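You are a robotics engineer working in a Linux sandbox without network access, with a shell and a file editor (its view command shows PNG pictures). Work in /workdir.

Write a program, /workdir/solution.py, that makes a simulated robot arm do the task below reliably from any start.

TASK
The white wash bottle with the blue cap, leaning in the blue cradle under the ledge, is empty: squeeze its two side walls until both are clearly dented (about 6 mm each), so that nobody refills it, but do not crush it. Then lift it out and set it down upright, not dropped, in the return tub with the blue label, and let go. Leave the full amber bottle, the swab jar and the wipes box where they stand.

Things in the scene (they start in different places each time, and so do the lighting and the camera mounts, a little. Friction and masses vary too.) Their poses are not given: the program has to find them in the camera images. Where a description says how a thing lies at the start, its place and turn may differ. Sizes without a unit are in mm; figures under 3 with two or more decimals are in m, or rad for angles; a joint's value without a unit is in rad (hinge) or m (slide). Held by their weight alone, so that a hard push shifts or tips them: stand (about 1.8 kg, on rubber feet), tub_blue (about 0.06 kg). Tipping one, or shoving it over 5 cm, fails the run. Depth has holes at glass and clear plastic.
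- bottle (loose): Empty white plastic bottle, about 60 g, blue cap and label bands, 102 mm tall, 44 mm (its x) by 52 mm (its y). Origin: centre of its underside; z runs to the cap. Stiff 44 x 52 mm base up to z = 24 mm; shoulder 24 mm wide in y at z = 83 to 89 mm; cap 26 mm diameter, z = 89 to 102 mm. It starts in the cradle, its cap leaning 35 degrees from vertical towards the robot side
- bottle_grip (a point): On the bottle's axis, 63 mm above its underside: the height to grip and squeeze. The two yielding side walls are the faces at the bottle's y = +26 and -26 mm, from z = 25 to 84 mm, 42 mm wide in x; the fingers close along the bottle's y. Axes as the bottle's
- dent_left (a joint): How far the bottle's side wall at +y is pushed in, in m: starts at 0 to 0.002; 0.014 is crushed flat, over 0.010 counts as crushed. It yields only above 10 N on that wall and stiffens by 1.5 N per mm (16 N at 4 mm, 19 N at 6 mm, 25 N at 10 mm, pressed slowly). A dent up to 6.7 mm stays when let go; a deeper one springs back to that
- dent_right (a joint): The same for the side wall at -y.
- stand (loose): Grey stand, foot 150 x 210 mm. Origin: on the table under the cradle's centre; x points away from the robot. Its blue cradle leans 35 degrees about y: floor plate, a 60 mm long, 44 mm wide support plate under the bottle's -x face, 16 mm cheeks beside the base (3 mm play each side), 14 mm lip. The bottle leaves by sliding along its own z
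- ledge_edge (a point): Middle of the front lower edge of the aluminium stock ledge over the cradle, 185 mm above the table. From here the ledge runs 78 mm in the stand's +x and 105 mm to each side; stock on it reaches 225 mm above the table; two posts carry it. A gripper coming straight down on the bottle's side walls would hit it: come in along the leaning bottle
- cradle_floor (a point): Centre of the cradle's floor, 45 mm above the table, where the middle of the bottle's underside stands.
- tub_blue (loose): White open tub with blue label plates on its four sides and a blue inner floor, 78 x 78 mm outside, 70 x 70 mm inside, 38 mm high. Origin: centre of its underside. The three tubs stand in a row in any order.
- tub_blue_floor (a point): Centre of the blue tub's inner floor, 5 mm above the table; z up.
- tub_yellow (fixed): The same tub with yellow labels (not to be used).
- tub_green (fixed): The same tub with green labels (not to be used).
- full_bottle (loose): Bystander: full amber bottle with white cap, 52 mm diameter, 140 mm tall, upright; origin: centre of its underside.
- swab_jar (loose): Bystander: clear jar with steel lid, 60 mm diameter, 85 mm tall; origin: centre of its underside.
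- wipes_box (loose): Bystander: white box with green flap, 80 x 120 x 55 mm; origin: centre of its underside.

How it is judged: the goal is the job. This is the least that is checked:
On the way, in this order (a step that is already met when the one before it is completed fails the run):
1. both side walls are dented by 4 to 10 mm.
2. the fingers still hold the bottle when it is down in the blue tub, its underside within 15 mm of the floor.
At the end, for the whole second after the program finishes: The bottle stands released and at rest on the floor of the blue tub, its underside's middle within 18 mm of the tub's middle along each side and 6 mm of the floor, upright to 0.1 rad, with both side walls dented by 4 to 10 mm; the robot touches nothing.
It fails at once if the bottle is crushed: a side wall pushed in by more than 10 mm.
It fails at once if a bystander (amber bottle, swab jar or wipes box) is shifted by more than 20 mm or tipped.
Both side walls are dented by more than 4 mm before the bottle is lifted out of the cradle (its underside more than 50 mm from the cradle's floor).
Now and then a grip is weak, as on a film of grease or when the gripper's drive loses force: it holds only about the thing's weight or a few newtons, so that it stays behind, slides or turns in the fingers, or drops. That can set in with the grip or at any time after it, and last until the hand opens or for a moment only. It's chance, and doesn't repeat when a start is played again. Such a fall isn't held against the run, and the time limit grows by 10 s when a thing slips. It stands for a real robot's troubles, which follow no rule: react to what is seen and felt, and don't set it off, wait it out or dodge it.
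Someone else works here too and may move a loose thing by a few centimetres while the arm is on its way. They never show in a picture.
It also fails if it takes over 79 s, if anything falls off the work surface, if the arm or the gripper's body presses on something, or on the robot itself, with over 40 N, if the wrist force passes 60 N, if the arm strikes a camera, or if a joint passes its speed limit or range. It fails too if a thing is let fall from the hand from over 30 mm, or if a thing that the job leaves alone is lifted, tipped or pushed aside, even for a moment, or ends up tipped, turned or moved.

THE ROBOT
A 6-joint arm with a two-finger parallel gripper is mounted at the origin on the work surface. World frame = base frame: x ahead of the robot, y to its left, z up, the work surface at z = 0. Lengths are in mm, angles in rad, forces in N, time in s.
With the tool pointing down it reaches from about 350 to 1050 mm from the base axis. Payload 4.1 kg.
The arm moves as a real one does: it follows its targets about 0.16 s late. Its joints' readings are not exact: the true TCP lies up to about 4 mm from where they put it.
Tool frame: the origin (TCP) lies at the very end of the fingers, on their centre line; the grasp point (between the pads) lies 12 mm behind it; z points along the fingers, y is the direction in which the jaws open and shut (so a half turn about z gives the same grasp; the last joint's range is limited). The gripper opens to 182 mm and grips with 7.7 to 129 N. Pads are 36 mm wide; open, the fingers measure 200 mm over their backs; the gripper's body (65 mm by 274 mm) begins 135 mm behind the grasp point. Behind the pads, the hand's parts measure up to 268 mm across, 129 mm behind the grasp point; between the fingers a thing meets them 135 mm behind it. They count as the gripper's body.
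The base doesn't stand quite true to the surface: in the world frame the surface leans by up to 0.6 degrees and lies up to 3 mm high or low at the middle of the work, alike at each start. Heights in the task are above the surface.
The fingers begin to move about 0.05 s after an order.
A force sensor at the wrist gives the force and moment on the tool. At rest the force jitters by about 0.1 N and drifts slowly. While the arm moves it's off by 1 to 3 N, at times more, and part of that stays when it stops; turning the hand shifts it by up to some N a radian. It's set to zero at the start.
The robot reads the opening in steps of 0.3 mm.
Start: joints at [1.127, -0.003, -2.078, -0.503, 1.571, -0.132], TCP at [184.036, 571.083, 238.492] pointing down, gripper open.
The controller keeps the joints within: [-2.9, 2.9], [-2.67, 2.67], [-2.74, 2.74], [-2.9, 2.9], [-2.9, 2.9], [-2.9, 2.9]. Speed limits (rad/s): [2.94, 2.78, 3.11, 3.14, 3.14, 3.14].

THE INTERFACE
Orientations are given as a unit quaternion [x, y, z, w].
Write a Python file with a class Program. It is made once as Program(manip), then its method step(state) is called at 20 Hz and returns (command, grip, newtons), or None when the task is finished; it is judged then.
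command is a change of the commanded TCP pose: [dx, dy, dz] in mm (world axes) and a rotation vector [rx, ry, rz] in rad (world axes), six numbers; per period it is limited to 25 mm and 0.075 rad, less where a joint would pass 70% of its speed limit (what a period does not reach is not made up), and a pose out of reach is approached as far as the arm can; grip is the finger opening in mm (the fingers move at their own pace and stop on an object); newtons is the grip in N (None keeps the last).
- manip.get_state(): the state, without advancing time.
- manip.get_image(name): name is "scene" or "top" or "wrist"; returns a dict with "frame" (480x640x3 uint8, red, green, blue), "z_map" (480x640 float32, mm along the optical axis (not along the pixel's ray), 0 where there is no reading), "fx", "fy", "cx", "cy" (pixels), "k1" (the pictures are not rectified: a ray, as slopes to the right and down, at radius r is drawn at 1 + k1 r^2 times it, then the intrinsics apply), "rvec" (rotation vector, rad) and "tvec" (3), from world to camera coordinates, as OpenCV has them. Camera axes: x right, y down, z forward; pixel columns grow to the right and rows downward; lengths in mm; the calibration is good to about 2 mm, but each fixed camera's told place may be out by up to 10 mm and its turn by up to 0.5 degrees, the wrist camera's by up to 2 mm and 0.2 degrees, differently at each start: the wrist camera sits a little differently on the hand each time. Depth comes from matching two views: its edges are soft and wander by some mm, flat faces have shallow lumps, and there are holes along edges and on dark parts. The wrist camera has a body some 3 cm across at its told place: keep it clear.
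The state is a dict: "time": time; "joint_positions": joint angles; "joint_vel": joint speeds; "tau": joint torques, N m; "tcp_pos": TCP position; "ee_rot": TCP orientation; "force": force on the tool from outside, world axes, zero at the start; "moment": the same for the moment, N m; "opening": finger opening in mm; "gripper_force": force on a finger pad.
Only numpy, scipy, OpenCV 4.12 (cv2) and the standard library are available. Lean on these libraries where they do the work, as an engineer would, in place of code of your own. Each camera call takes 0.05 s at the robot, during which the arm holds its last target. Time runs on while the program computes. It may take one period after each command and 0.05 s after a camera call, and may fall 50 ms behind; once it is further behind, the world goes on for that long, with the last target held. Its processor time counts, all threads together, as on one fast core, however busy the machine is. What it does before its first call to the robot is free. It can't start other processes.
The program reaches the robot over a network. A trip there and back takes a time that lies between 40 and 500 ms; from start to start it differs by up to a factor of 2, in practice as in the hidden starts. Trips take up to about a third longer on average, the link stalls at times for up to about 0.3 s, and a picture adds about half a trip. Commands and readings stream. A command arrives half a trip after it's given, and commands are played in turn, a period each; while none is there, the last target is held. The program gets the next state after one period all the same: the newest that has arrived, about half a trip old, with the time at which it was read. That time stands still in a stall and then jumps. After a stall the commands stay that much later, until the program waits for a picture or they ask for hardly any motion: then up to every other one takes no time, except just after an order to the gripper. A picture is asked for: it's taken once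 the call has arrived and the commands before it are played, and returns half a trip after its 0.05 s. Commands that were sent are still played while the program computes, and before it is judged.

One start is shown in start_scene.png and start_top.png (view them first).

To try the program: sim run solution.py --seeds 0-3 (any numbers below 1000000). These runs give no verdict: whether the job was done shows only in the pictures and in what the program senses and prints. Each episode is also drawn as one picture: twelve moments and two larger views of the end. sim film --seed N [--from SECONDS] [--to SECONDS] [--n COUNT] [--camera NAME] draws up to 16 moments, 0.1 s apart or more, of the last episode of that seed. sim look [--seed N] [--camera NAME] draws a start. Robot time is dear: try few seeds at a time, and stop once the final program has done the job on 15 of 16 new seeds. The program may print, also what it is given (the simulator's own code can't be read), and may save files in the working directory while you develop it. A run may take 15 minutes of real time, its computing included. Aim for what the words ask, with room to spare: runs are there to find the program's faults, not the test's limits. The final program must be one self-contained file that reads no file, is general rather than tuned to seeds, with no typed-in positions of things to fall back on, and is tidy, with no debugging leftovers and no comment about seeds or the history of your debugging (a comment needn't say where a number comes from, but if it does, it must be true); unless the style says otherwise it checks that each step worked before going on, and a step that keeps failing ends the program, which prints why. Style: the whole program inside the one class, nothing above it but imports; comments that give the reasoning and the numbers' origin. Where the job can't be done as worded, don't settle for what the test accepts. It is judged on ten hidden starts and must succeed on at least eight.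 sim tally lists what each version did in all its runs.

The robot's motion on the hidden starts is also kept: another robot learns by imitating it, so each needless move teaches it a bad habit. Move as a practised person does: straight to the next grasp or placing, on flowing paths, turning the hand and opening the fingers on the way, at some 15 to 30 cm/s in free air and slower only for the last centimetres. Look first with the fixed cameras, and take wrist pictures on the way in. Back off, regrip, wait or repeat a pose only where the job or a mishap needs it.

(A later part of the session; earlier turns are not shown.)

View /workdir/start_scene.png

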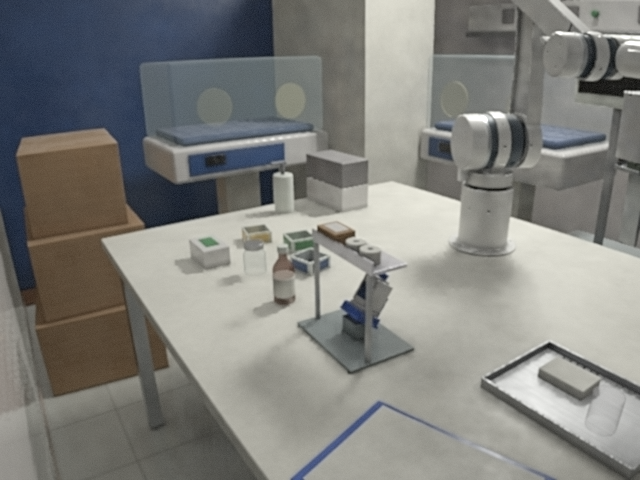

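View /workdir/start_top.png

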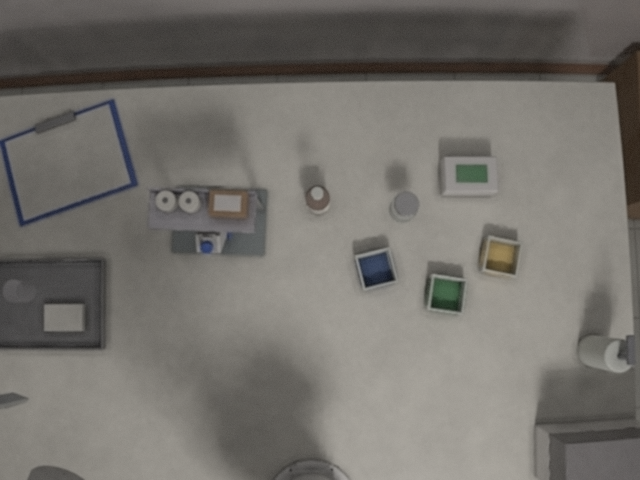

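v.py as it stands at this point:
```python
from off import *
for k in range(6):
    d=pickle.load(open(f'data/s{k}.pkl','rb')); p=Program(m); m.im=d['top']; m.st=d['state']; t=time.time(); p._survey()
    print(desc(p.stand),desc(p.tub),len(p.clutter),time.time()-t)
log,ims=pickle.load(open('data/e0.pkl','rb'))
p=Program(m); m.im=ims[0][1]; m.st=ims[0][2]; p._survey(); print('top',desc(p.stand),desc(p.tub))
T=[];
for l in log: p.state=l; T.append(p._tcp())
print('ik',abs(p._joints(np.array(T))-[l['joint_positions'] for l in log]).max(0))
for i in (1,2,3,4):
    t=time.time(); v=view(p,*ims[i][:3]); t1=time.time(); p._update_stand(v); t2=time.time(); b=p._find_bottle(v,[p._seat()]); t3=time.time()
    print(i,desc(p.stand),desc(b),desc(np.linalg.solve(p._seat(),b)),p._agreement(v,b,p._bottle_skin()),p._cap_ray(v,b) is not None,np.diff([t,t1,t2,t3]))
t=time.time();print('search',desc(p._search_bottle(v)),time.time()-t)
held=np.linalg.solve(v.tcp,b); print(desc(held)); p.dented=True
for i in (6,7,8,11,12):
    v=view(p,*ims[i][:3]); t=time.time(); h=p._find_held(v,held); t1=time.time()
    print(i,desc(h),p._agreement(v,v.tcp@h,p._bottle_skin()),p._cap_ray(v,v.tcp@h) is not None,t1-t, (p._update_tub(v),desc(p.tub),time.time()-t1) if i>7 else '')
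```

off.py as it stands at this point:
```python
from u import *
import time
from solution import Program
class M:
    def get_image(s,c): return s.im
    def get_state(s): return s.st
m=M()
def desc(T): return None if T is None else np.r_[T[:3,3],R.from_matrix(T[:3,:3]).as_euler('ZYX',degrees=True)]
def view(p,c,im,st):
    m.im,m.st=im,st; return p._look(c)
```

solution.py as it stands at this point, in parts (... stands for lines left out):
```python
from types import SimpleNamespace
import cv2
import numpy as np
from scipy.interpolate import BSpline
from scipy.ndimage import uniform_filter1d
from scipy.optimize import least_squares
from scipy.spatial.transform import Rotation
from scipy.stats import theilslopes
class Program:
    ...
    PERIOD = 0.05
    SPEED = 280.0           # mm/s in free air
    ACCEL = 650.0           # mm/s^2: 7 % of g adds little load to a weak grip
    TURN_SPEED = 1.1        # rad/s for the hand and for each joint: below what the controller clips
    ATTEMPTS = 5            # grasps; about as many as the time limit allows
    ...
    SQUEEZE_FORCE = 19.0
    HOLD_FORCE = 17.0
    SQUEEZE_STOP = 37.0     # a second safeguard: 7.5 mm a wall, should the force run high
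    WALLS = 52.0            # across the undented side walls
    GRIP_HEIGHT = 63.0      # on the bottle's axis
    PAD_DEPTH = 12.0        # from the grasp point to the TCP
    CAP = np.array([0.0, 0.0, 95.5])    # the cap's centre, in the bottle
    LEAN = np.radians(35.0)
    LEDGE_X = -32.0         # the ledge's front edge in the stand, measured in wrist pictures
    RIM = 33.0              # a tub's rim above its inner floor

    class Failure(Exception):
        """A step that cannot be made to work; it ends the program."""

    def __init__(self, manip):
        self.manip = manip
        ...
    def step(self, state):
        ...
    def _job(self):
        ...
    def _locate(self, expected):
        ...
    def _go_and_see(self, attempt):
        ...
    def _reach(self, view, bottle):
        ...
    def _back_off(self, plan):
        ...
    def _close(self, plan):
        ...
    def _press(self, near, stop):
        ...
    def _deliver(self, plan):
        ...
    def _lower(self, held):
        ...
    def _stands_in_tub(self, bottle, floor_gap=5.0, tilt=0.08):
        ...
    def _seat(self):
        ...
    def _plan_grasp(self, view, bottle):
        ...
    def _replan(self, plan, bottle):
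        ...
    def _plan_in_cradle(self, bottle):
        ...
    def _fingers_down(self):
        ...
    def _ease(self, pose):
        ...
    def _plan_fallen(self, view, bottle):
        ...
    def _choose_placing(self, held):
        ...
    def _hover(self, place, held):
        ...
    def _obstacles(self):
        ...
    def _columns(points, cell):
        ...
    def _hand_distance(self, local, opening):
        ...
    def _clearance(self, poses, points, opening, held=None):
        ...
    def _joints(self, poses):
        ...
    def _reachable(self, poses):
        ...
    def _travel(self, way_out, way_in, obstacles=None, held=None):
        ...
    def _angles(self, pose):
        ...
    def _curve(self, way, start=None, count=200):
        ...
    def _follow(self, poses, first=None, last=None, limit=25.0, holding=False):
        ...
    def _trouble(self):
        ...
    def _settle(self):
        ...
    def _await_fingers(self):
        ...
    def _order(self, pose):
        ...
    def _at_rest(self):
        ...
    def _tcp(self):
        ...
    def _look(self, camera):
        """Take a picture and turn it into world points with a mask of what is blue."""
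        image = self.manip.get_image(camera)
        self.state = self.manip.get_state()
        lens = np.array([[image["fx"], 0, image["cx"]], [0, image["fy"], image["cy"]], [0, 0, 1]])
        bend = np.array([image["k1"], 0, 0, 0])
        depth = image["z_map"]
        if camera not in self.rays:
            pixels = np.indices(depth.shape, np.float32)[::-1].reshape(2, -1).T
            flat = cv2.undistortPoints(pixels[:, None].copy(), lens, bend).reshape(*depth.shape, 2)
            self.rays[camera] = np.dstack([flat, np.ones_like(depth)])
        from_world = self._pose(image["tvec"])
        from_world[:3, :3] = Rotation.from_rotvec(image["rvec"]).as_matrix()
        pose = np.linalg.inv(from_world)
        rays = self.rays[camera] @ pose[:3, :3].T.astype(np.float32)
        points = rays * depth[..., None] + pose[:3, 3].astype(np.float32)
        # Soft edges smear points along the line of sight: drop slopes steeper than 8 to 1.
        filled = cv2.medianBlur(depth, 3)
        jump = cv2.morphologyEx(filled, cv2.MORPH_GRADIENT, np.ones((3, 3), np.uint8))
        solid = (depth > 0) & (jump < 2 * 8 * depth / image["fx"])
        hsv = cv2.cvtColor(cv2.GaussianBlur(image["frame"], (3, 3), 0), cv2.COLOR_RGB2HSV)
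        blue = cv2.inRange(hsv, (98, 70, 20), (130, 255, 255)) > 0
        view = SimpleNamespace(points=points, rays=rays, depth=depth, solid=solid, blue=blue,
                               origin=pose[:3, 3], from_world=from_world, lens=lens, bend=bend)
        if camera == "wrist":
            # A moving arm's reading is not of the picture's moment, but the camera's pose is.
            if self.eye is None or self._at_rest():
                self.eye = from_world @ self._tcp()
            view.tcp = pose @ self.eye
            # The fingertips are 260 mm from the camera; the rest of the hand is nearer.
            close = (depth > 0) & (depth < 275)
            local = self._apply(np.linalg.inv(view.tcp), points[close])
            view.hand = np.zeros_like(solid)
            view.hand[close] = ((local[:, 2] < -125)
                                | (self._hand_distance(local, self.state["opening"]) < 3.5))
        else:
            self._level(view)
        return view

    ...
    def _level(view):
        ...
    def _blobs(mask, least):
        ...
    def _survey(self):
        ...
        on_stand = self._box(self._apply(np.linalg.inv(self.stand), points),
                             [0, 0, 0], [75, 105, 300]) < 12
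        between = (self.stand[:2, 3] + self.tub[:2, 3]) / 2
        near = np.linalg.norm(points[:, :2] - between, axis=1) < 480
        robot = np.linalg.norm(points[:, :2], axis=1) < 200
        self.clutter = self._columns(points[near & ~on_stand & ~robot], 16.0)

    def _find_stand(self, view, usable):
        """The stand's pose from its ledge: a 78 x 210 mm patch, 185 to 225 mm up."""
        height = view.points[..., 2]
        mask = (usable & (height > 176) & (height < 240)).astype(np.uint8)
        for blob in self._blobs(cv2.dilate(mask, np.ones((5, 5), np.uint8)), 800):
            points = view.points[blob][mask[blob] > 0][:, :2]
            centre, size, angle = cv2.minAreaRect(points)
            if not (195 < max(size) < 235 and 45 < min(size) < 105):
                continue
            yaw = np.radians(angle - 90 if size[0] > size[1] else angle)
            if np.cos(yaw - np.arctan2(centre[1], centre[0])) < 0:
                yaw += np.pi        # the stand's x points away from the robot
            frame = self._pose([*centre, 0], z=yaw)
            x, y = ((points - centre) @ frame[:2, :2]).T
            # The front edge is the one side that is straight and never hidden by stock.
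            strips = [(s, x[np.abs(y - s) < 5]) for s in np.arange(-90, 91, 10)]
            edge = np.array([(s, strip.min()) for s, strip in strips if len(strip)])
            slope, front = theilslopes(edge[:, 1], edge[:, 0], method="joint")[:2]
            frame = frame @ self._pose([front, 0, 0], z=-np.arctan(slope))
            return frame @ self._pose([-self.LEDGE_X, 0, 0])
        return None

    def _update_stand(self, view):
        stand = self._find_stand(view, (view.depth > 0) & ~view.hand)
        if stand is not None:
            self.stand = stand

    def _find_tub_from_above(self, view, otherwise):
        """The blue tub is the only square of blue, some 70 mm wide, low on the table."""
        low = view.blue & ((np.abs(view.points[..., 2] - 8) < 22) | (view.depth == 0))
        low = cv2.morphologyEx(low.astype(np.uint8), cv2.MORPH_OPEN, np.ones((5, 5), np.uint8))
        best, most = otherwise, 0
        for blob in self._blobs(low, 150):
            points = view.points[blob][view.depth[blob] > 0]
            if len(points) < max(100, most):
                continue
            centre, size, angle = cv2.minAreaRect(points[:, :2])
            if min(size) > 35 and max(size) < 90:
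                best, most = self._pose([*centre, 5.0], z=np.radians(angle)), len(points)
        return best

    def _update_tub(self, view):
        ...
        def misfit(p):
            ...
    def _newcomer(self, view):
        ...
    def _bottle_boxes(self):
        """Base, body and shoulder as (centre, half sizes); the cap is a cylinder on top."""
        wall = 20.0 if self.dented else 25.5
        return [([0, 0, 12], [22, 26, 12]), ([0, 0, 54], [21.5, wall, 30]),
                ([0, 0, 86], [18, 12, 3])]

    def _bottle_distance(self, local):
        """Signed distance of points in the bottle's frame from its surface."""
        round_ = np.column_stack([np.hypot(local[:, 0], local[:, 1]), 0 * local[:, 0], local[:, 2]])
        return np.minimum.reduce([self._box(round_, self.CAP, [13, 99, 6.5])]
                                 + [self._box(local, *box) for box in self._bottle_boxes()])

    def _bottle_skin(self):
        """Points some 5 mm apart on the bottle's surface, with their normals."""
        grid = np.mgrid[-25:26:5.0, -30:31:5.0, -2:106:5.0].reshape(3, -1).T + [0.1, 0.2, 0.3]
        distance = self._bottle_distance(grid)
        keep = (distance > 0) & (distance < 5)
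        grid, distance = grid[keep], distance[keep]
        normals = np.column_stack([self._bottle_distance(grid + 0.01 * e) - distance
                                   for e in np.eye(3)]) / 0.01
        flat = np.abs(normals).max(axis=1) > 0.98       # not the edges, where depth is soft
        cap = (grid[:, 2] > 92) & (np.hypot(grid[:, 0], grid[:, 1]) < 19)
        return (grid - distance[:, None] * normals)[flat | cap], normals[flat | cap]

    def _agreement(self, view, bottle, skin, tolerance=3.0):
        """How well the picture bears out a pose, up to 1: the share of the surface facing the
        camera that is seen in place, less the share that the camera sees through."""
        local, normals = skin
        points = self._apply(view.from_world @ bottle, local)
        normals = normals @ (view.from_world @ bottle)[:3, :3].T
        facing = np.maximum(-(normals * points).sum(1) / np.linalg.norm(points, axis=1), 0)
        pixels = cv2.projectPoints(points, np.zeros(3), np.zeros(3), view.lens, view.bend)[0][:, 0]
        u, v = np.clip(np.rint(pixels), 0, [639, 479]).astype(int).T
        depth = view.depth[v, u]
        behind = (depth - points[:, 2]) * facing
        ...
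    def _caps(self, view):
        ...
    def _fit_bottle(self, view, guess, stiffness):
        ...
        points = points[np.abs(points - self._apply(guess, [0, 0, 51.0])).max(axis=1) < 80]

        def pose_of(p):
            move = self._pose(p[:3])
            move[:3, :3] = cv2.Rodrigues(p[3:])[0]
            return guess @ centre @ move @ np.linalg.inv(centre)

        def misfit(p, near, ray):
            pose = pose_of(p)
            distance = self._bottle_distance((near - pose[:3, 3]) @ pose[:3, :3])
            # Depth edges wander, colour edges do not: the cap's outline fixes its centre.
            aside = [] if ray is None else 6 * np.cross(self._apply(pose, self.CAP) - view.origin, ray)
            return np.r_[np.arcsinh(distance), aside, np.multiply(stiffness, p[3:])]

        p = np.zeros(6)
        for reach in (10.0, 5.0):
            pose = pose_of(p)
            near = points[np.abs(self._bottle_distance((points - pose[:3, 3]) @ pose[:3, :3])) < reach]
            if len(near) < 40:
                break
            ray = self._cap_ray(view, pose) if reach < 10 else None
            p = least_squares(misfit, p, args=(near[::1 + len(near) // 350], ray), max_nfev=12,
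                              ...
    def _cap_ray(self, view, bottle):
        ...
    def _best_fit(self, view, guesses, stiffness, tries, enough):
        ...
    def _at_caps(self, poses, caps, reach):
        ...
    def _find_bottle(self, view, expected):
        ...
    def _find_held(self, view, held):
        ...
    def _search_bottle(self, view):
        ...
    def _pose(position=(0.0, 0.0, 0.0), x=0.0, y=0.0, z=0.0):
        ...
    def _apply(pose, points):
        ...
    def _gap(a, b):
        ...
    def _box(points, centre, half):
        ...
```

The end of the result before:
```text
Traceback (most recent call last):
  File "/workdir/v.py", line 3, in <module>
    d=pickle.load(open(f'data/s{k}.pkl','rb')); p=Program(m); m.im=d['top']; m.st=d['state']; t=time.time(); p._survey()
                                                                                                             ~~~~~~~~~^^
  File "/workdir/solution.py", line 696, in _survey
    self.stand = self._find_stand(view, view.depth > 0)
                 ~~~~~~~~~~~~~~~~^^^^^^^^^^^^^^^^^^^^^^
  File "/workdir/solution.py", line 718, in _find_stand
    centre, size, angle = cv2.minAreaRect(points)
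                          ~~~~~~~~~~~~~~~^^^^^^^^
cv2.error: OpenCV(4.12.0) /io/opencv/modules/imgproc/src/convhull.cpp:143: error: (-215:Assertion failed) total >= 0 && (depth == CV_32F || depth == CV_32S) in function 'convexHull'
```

```bash
cd /workdir; wc -l solution.py; python3 -c "
import pickle;d=pickle.load(open('data/s0.pkl','rb'));print(d['top']['z_map'].dtype)"
sed -i 's/depth = image\["z_map"\]/depth = image["z_map"].astype(np.float32)/' solution.py; OMP_NUM_THREADS=1 python3 v.py
```

```text
973 solution.py
float32
Traceback (most recent call last):
  File "/workdir/v.py", line 3, in <module>
    d=pickle.load(open(f'data/s{k}.pkl','rb')); p=Program(m); m.im=d['top']; m.st=d['state']; t=time.time(); p._survey()
                                                                                                             ~~~~~~~~~^^
  File "/workdir/solution.py", line 696, in _survey
    self.stand = self._find_stand(view, view.depth > 0)
                 ~~~~~~~~~~~~~~~~^^^^^^^^^^^^^^^^^^^^^^
  File "/workdir/solution.py", line 718, in _find_stand
    centre, size, angle = cv2.minAreaRect(points)
                          ~~~~~~~~~~~~~~~^^^^^^^^
cv2.error: OpenCV(4.12.0) /io/opencv/modules/imgproc/src/convhull.cpp:143: error: (-215:Assertion failed) total >= 0 && (depth == CV_32F || depth == CV_32S) in function 'convexHull'
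```

```bash
cd /workdir; sed -i 's/depth = image\["z_map"\].astype(np.float32)/depth = image["z_map"]/' solution.py; cat > w.py <<'E'
from off import *
d=pickle.load(open(f'data/s0.pkl','rb')); p=Program(m); v=view(p,'top',d['top'],d['state']); print(v.points.dtype,v.rays.dtype,v.points[200,200],cloud(d['top'])[200,200])
h=v.points[...,2]; mask=((v.depth>0)&(h>176)&(h<240)).astype(np.uint8)
for b in p._blobs(cv2.dilate(mask,np.ones((5,5),np.uint8)),800): q=v.points[b][mask[b]>0][:,:2]; print(q.shape,q.dtype,q.flags.c_contiguous)
E
python3 w.py; sed -n 1,30p solution.py
```

```text
float32 float32 [619.06 192.03 221.19] [619.06 192.03 235.03]
(3947, 2) float32 False
(2261, 2) float32 False
from types import SimpleNamespace

import cv2
import numpy as np
from scipy.interpolate import BSpline
from scipy.ndimage import uniform_filter1d
from scipy.optimize import least_squares
from scipy.spatial.transform import Rotation
from scipy.stats import theilslopes


class Program:
    """Dent the wash bottle in its cradle, then stand it in the blue tub.

    The top camera gives the layout, good to 1 or 2 cm. The wrist camera gives the
    millimetres on the way in; as it rides on the hand, the arm's own error cancels.
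    The job is a generator that yields one command per period. Poses are 4 x 4
    matrices; lengths are in mm, angles in rad, forces in N.
    """

    PERIOD = 0.05
    SPEED = 280.0           # mm/s in free air
    ACCEL = 650.0           # mm/s^2: 7 % of g adds little load to a weak grip
    TURN_SPEED = 1.1        # rad/s for the hand and for each joint: below what the controller clips
    ATTEMPTS = 5            # grasps; about as many as the time limit allows

    # A wall yields at 10 N plus 1.5 N/mm, so 19 N makes the 6 mm dent and 17 N holds
    # without deepening it. Crushing would take 25 N.
    SQUEEZE_FORCE = 19.0
    HOLD_FORCE = 17.0
```

```bash
cd /workdir; sed -i 's/points = view.points\[blob\]\[mask\[blob\] > 0\]\[:, :2\]$/points = view.points[blob][mask[blob] > 0][:, :2].copy()/; s/cv2.minAreaRect(points\[:, :2\])/cv2.minAreaRect(points[:, :2].copy())/' solution.py; OMP_NUM_THREADS=1 python3 v.py
```

```text
[623.74 271.28   0.    -1.37   0.     0.  ] [ 575.5  -216.14    5.     79.96    0.      0.  ] 497 0.06254053115844727
[613.15 223.31   0.    22.5    0.     0.  ] [465.69   4.87   5.     1.01   0.     0.  ] 382 0.06645631790161133
[667.94 193.07   0.    22.47   0.     0.  ] [538.38   0.97   5.     0.89   0.     0.  ] 392 0.06267356872558594
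[586.45 213.67   0.   -15.69   0.     0.  ] [ 503.34 -229.67    5.     75.48    0.      0.  ] 507 0.06081748008728027
[616.85 143.04   0.   -28.     0.     0.  ] [ 540.16 -293.99    5.     88.33    0.      0.  ] 477 0.05850028991699219
[578.01 127.95   0.     5.49   0.     0.  ] [ 467.49 -112.16    5.     81.66    0.      0.  ] 561 0.06499505043029785
top [667.94 193.07   0.    22.47   0.     0.  ] [538.38   0.97   5.     0.89   0.     0.  ]
ik [0. 0. 0. 0. 0. 0.]
Traceback (most recent call last):
  File "/workdir/v.py", line 12, in <module>
    print(i,desc(p.stand),desc(b),desc(np.linalg.solve(p._seat(),b)),p._agreement(v,b,p._bottle_skin()),p._cap_ray(v,b) is not None,np.diff([t,t1,t2,t3]))
                                       ~~~~~~~~~~~~~~~^^^^^^^^^^^^^
numpy._core._exceptions._UFuncInputCastingError: Cannot cast ufunc 'solve' input 1 from dtype('O') to dtype('float64') with casting rule 'same_kind'
```

```bash
cd /workdir; cat > w.py <<'E'
from off import *
log,ims=pickle.load(open('data/e0.pkl','rb'))
p=Program(m); m.im=ims[0][1]; m.st=ims[0][2]; p._survey()
T=[]
for i in (1,3,4):
    v=view(p,*ims[i][:3]); print(desc(p._find_stand(v,(v.depth>0)&~v.hand))); p._update_stand(v)
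    caps=list(p._caps(v)); print(caps,p._apply(p._seat(),p.CAP))
    for g in [p._seat()]+p._at_caps([p._seat()],caps,80):
        b=p._fit_bottle(v,g,[40]*3); print(desc(np.linalg.solve(p._seat(),b)),p._agreement(v,g,p._bottle_skin()),p._agreement(v,b,p._bottle_skin()))
    f=ims[i][1]['frame'][...,::-1].copy(); f[v.blue]=(255,0,0); f[~v.solid]//=3; f[v.hand]=(0,200,0); T.append(f)
cv2.imwrite('pics/a.png',np.hstack(T))
E
python3 w.py
```

View /workdir/pics/a.png

```text
None
[array([616.73, 160.34, 127.32])] [617.32 172.14 123.23]
[ 0.99 -9.49  6.75  0.06 -1.56  0.5 ] -0.012274579038764897 0.4605619577118641
[  0.93 -10.29   6.89  -0.4   -1.27  -0.52] 0.43937372116096335 0.4067020306976023
None
[array([616.3 , 160.62, 127.13])] [617.32 172.14 123.23]
[ 0.39 -9.13  6.82  1.3  -1.32  0.46] -0.0098832830028409 0.49626514021565665
[  0.22 -10.52   6.74   1.92  -1.21  -0.37] 0.5029490681435927 0.47561860179862153
None
[array([901.84, 453.22,   6.19]), array([692.57, 502.62,   5.87]), array([615.93, 161.24, 127.26])] [617.32 172.14 123.23]
[ -0.14 -10.57   6.6   -0.17  -1.08  -0.6 ] 0.009574816493405894 0.5316539341525292
[ -0.77 -12.13   6.57   0.08  -0.34  -1.27] 0.534528416459063 0.5308844308605253
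```

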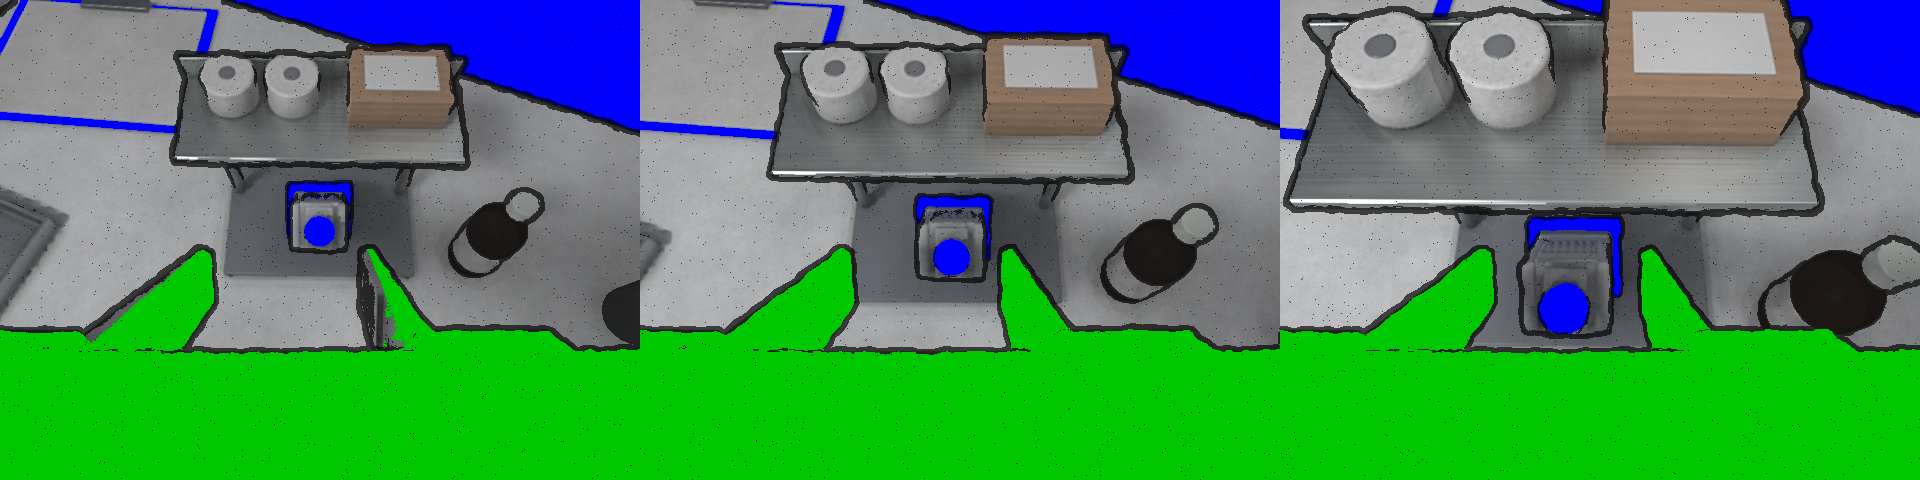

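```bash
cd /workdir; cat > w.py <<'E'
from off import *
log,ims=pickle.load(open('data/e0.pkl','rb'))
p=Program(m); m.im=ims[0][1]; m.st=ims[0][2]; p._survey()
T=[]
for i in (2,3,4):
    v=view(p,*ims[i][:3]); L=p._apply(np.linalg.inv(p.stand),v.points); h=L[...,2]
    k=v.solid&~v.hand
    print('table',np.median(h[k&(abs(h)<15)&(L[...,0]<-85)&(L[...,0]>-200)]),'foot',np.median(h[k&(abs(h)<25)&(abs(L[...,0])<60)&(abs(L[...,1])<90)]),'ledge',np.median(h[k&(h>170)&(L[...,0]<-15)]))
    for kk in (k,(v.depth>0)&~v.hand):
        q=L[kk&(h>180)&(h<245)]; print(q.min(0),q.max(0))
    g=p._at_caps([p._seat()],list(p._caps(v)),80)[0]
    for it in range(3):
        g=p._fit_bottle(v,g,[40]*3); print(desc(np.linalg.solve(p._seat(),g)),p._cap_ray(v,g))
    loc,n=p._bottle_skin(); pts=p._apply(v.from_world@g,loc); n=n@(v.from_world@g)[:3,:3].T
    fa=np.maximum(-(n*pts).sum(1)/np.linalg.norm(pts,axis=1),0)
    px=cv2.projectPoints(pts,np.zeros(3),np.zeros(3),v.lens,v.bend)[0][:,0]; u_,v_=np.rint(px).astype(int).T
    be=(v.depth[v_,u_]-pts[:,2])*fa
    f=cv2.resize(cv2.convertScaleAbs(ims[i][1]['frame'][200:350,220:370,::-1],alpha=1.7),(600,600))
    for a,b,c,z in zip(px,be,fa,v.depth[v_,u_]):
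        if c>0.05: cv2.circle(f,tuple(((a+.5-[220,200])*4).astype(int).tolist()),2,(0,0,0) if z==0 else (0,255,0) if abs(b)<3 else (0,0,255) if b>0 else (0,255,255),-1)
    T.append(f)
cv2.imwrite('pics/a.png',np.hstack(T))
E
python3 w.py
```

View /workdir/pics/a.png

```text
table 4.603668212890625 foot 13.51995849609375 ledge 197.9315948486328
[ -36.46 -119.21  181.95] [ 50.65  96.59 230.93]
[-164.87 -207.36  180.01] [ 76.51 170.22 244.79]
[ 0.63 -9.98  7.07  1.75 -1.36 -0.05] None
[  0.74 -13.41   7.03   2.48  -1.23  -1.89] None
[  0.73 -11.56   6.79   2.88  -1.24  -0.32] None
table 4.2014312744140625 foot 13.314254760742188 ledge 197.59821319580078
[-121.25 -119.94  184.27] [ 48.83  95.92 242.41]
[-138.21 -134.71  180.02] [ 89.39 153.19 244.89]
[  0.22 -10.52   6.74   1.92  -1.21  -0.37] [ 0.3   0.15 -0.94]
[  0.2  -10.63   6.78   2.35  -1.17  -0.44] [ 0.3   0.15 -0.94]
[  0.22 -10.66   6.79   2.57  -1.18  -0.47] [ 0.3   0.15 -0.94]
table nan foot 12.92169189453125 ledge 197.32324981689453
[ -84.97 -117.91  187.27] [ 48.58  98.   230.09]
[ -91.76 -137.15  180.01] [ 89.97 120.07 230.09]
[ -0.77 -12.13   6.57   0.08  -0.34  -1.27] None
[ -0.59 -12.64   6.5   -0.25  -0.51  -1.33] None
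[ -0.57 -11.76   6.66  -0.49  -0.56  -0.77] None
numpy/_core/fromnumeric.py:3860: RuntimeWarning: Mean of empty slice.
  return _methods._mean(a, axis=axis, dtype=dtype,
numpy/_core/_methods.py:144: RuntimeWarning: invalid value encountered in scalar divide
  ret = ret.dtype.type(ret / rcount)
```

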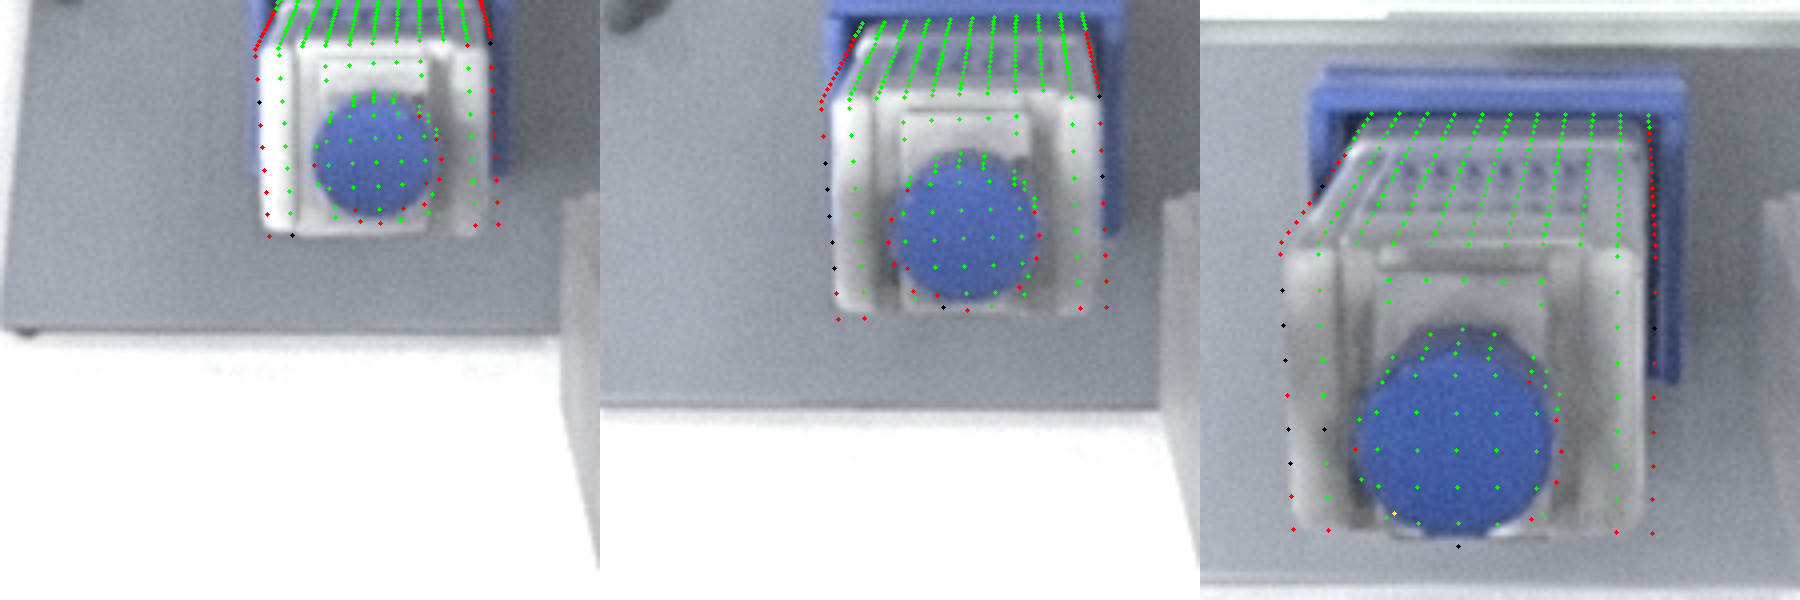

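```bash
cd /workdir; cat > ed.py <<'E'
import re,sys
s=open('solution.py').read()
def rep(a,b):
    global s
    assert s.count(a)==1,(s.count(a),a)
    s=s.replace(a,b)
def func(name,new):
    global s
    m=re.search(r'(    @staticmethod\n)?    def '+name+r'\(.*?(?=\n    (?:def |@static|# ---)|\Z)',s,re.S)
    s=s[:m.start()]+new.strip('\n')+'\n'+s[m.end():]
def save(): open('solution.py','w').write(s)
E
cat > e1.py <<'E'
from ed import *
rep("self._find_stand(view, view.depth > 0)","self._find_stand(view)")
func('_update_stand','''
    def _update_stand(self, view):
        stand = self._find_stand(view)
        if stand is not None:
            self.stand = stand
''')
rep("def _find_stand(self, view, usable):","def _find_stand(self, view):")
rep("mask = (usable & (height > 176)","mask = (view.solid & ~view.hand & (height > 176)")
rep('''            view.hand = np.zeros_like(solid)
''','')
rep('''                               origin=pose[:3, 3], from_world=from_world, lens=lens, bend=bend)''','''                               hand=np.zeros_like(solid), origin=pose[:3, 3],
                               from_world=from_world, lens=lens, bend=bend)''')
rep('''            points = view.points[blob][mask[blob] > 0][:, :2].copy()
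            centre, size, angle = cv2.minAreaRect(points)
''','''            points = view.points[blob][mask[blob] > 0]
            centre, size, angle = cv2.minAreaRect(points[:, :2].copy())
''')
rep("((points - centre) @ frame[:2, :2]).T","((points[:, :2] - centre) @ frame[:2, :2]).T")
rep('''            return frame @ self._pose([-self.LEDGE_X, 0, 0])''','''            top = np.median(points[x < x.min() + 25, 2])
            return frame @ self._pose([-self.LEDGE_X, 0, top - self.LEDGE_TOP])''')
rep('''    LEDGE_X = -32.0         # the ledge's front edge in the stand, measured in wrist pictures
''','''    LEDGE_X = -32.0         # the ledge's front edge in the stand and the height of its upper
    LEDGE_TOP = 193.0       # face, both measured in wrist pictures
''')
rep("else 25.5","else 25.0")
rep("[21.5, wall, 30]","[21, wall, 30]")
func('_bottle_skin','''
    def _bottle_skin(self):
        """Points on the bottle's surface with their normals, clear of the soft edges."""
        points, normals = [], []
        for centre, half in self._bottle_boxes()[:2]:
            for normal in np.vstack([np.eye(3), -np.eye(3)]):
                spans = [[n * h] if n else np.linspace(4 - h, h - 4, int(h / 3))
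                         for n, h in zip(normal, half)]
                points.append(np.reshape(np.meshgrid(*spans), (3, -1)).T + centre)
                normals.append(np.tile(normal, (len(points[-1]), 1)))
        turn = np.linspace(0, 2 * np.pi, 14, endpoint=False)
        ring = np.column_stack([np.cos(turn), np.sin(turn), 0 * turn])
        up = np.tile([0.0, 0.0, 1.0], (len(ring), 1))
        points += [13 * ring + 94 * up, 13 * ring + 98 * up, 9 * ring + 102 * up, 4 * ring + 102 * up]
        points, normals = np.vstack(points), np.vstack(normals + [ring, ring, up, up])
        outer = self._bottle_distance(points + normals) > 0.9
        return points[outer], normals[outer]
''')
func('_cap_ray','''
    def _cap_top(self, view, bottle):
        """The middle of the cap's top by its outline, if the whole disc faces the camera."""
        middle, axis = self._apply(bottle, [0, 0, 102.0]), bottle[:3, 2]
        sight = view.origin - middle
        if sight @ axis < 0.8 * np.linalg.norm(sight):
            return None
        near = (view.depth[view.blue] == 0) | (
            np.linalg.norm(view.points[view.blue] - middle, axis=1) < 45)
        rays = view.rays[view.blue][near]
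        hits = sight - rays * ((sight @ axis) / (rays @ axis))[:, None]
        hits = hits[np.linalg.norm(hits, axis=1) < 19]
        if len(hits) < 100:
            return None
        across = np.cross(axis, sight)
        across /= np.linalg.norm(across)
        towards = np.cross(across, axis)
        # The cap's side shows towards the camera, so only the far edge is the disc's own.
        far, close = np.percentile(hits @ towards, [0.5, 99.5])
        left, right = np.percentile(hits @ across, [0.5, 99.5])
        if not (22 < right - left < 28 and close - far > 22):
            return None
        return middle + across * (left + right) / 2 + towards * (far + (right - left) / 2)
''')
rep("def misfit(p, near, ray):","def misfit(p, near, top):")
rep("aside = [] if ray is None else 6 * np.cross(self._apply(pose, self.CAP) - view.origin, ray)","aside = [] if top is None else 8 * ((top - pose[:3, 3]) @ pose[:3, :2])")
rep("ray = self._cap_ray(view, pose) if reach < 10 else None","top = self._cap_top(view, pose) if reach < 10 else None")
rep("350], ray)","350], top)")
save()
E
python3 e1.py; sed -i 's/_cap_ray/_cap_top/g' v.py;  OMP_NUM_THREADS=1 python3 v.py
```

```text
[623.95 270.99  -0.92  -1.3    0.     0.  ] [ 575.5  -216.14    5.     79.96    0.      0.  ] 504 0.06220865249633789
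[614.2  221.66  -0.46  22.29   0.     0.  ] [465.69   4.87   5.     1.01   0.     0.  ] 390 0.052603721618652344
[668.15 192.38  -1.43  22.43   0.     0.  ] [538.38   0.97   5.     0.89   0.     0.  ] 391 0.0487368106842041
[586.78 213.67  -0.51 -15.74   0.     0.  ] [ 503.34 -229.67    5.     75.48    0.      0.  ] 507 0.051389455795288086
[617.32 142.06  -0.66 -28.19   0.     0.  ] [ 540.16 -293.99    5.     88.33    0.      0.  ] 477 0.05101275444030762
[578.43 128.74  -0.72   5.92   0.     0.  ] [ 467.49 -112.16    5.     81.66    0.      0.  ] 561 0.05679965019226074
top [668.15 192.38  -1.43  22.43   0.     0.  ] [538.38   0.97   5.     0.89   0.     0.  ]
ik [0. 0. 0. 0. 0. 0.]
1 [669.72 180.62   4.96  22.12   0.     0.  ] [668.94 181.71  50.84  22.88 -35.41  -0.43] [ 0.25  1.3   0.89  0.62 -0.41  0.01] 0.9864348622850385 True [0.04 0.01 0.03]
2 [669.41 181.48   4.97  21.84   0.     0.  ] [669.75 179.29  51.02  24.68 -35.5   -2.89] [ 0.2  -2.16  1.14  2.31 -0.54 -1.26] 0.893465645335855 True [0.01 0.01 0.03]
3 [669.28 180.5    4.63  21.91   0.     0.  ] [668.44 181.96  50.51  24.54 -35.3   -1.35] [ 0.31  1.67  0.86  2.15 -0.33  0.16] 0.9819210331070652 True [0.02 0.01 0.03]
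4 [668.18 182.81   4.36  21.83   0.     0.  ] [668.57 181.2   50.08  22.11 -35.24  -0.55] [ 0.22 -1.64  0.73  0.23 -0.24 -0.39] 0.9746726898847157 True [0.02 0.02 0.03]
search None 0.1704564094543457
[ -2.14   0.95  51.81   0.04   0.15 179.43]
6 [ -2.4   -0.82  51.27  -0.02   0.35 179.42] 0.8305072457284518 True 0.02747654914855957 
7 [ -3.77  -1.19  51.26  -0.    -0.73 179.47] 0.7760372697597362 True 0.08590149879455566 
8 [ -4.26  -0.92  51.62   0.    -1.15 179.39] 0.7874704796383589 True 0.07331442832946777 (True, array([546.43,  -7.91,   9.63,   0.21,   0.  ,   0.  ]), 0.021823644638061523)
11 [ -4.12  -0.65  51.4    0.02  -1.11 179.36] 0.7775129447883699 True 0.0822603702545166 (True, array([546.61,  -7.9 ,   9.27,   1.  ,   0.  ,   0.  ]), 0.02379131317138672)
12 [ -4.16  -0.73  51.26  -0.01  -1.15 179.39] 0.7865456023394513 True 0.07290959358215332 (True, array([546.72,  -7.17,   9.03,   0.41,   0.  ,   0.  ]), 0.023853302001953125)
```

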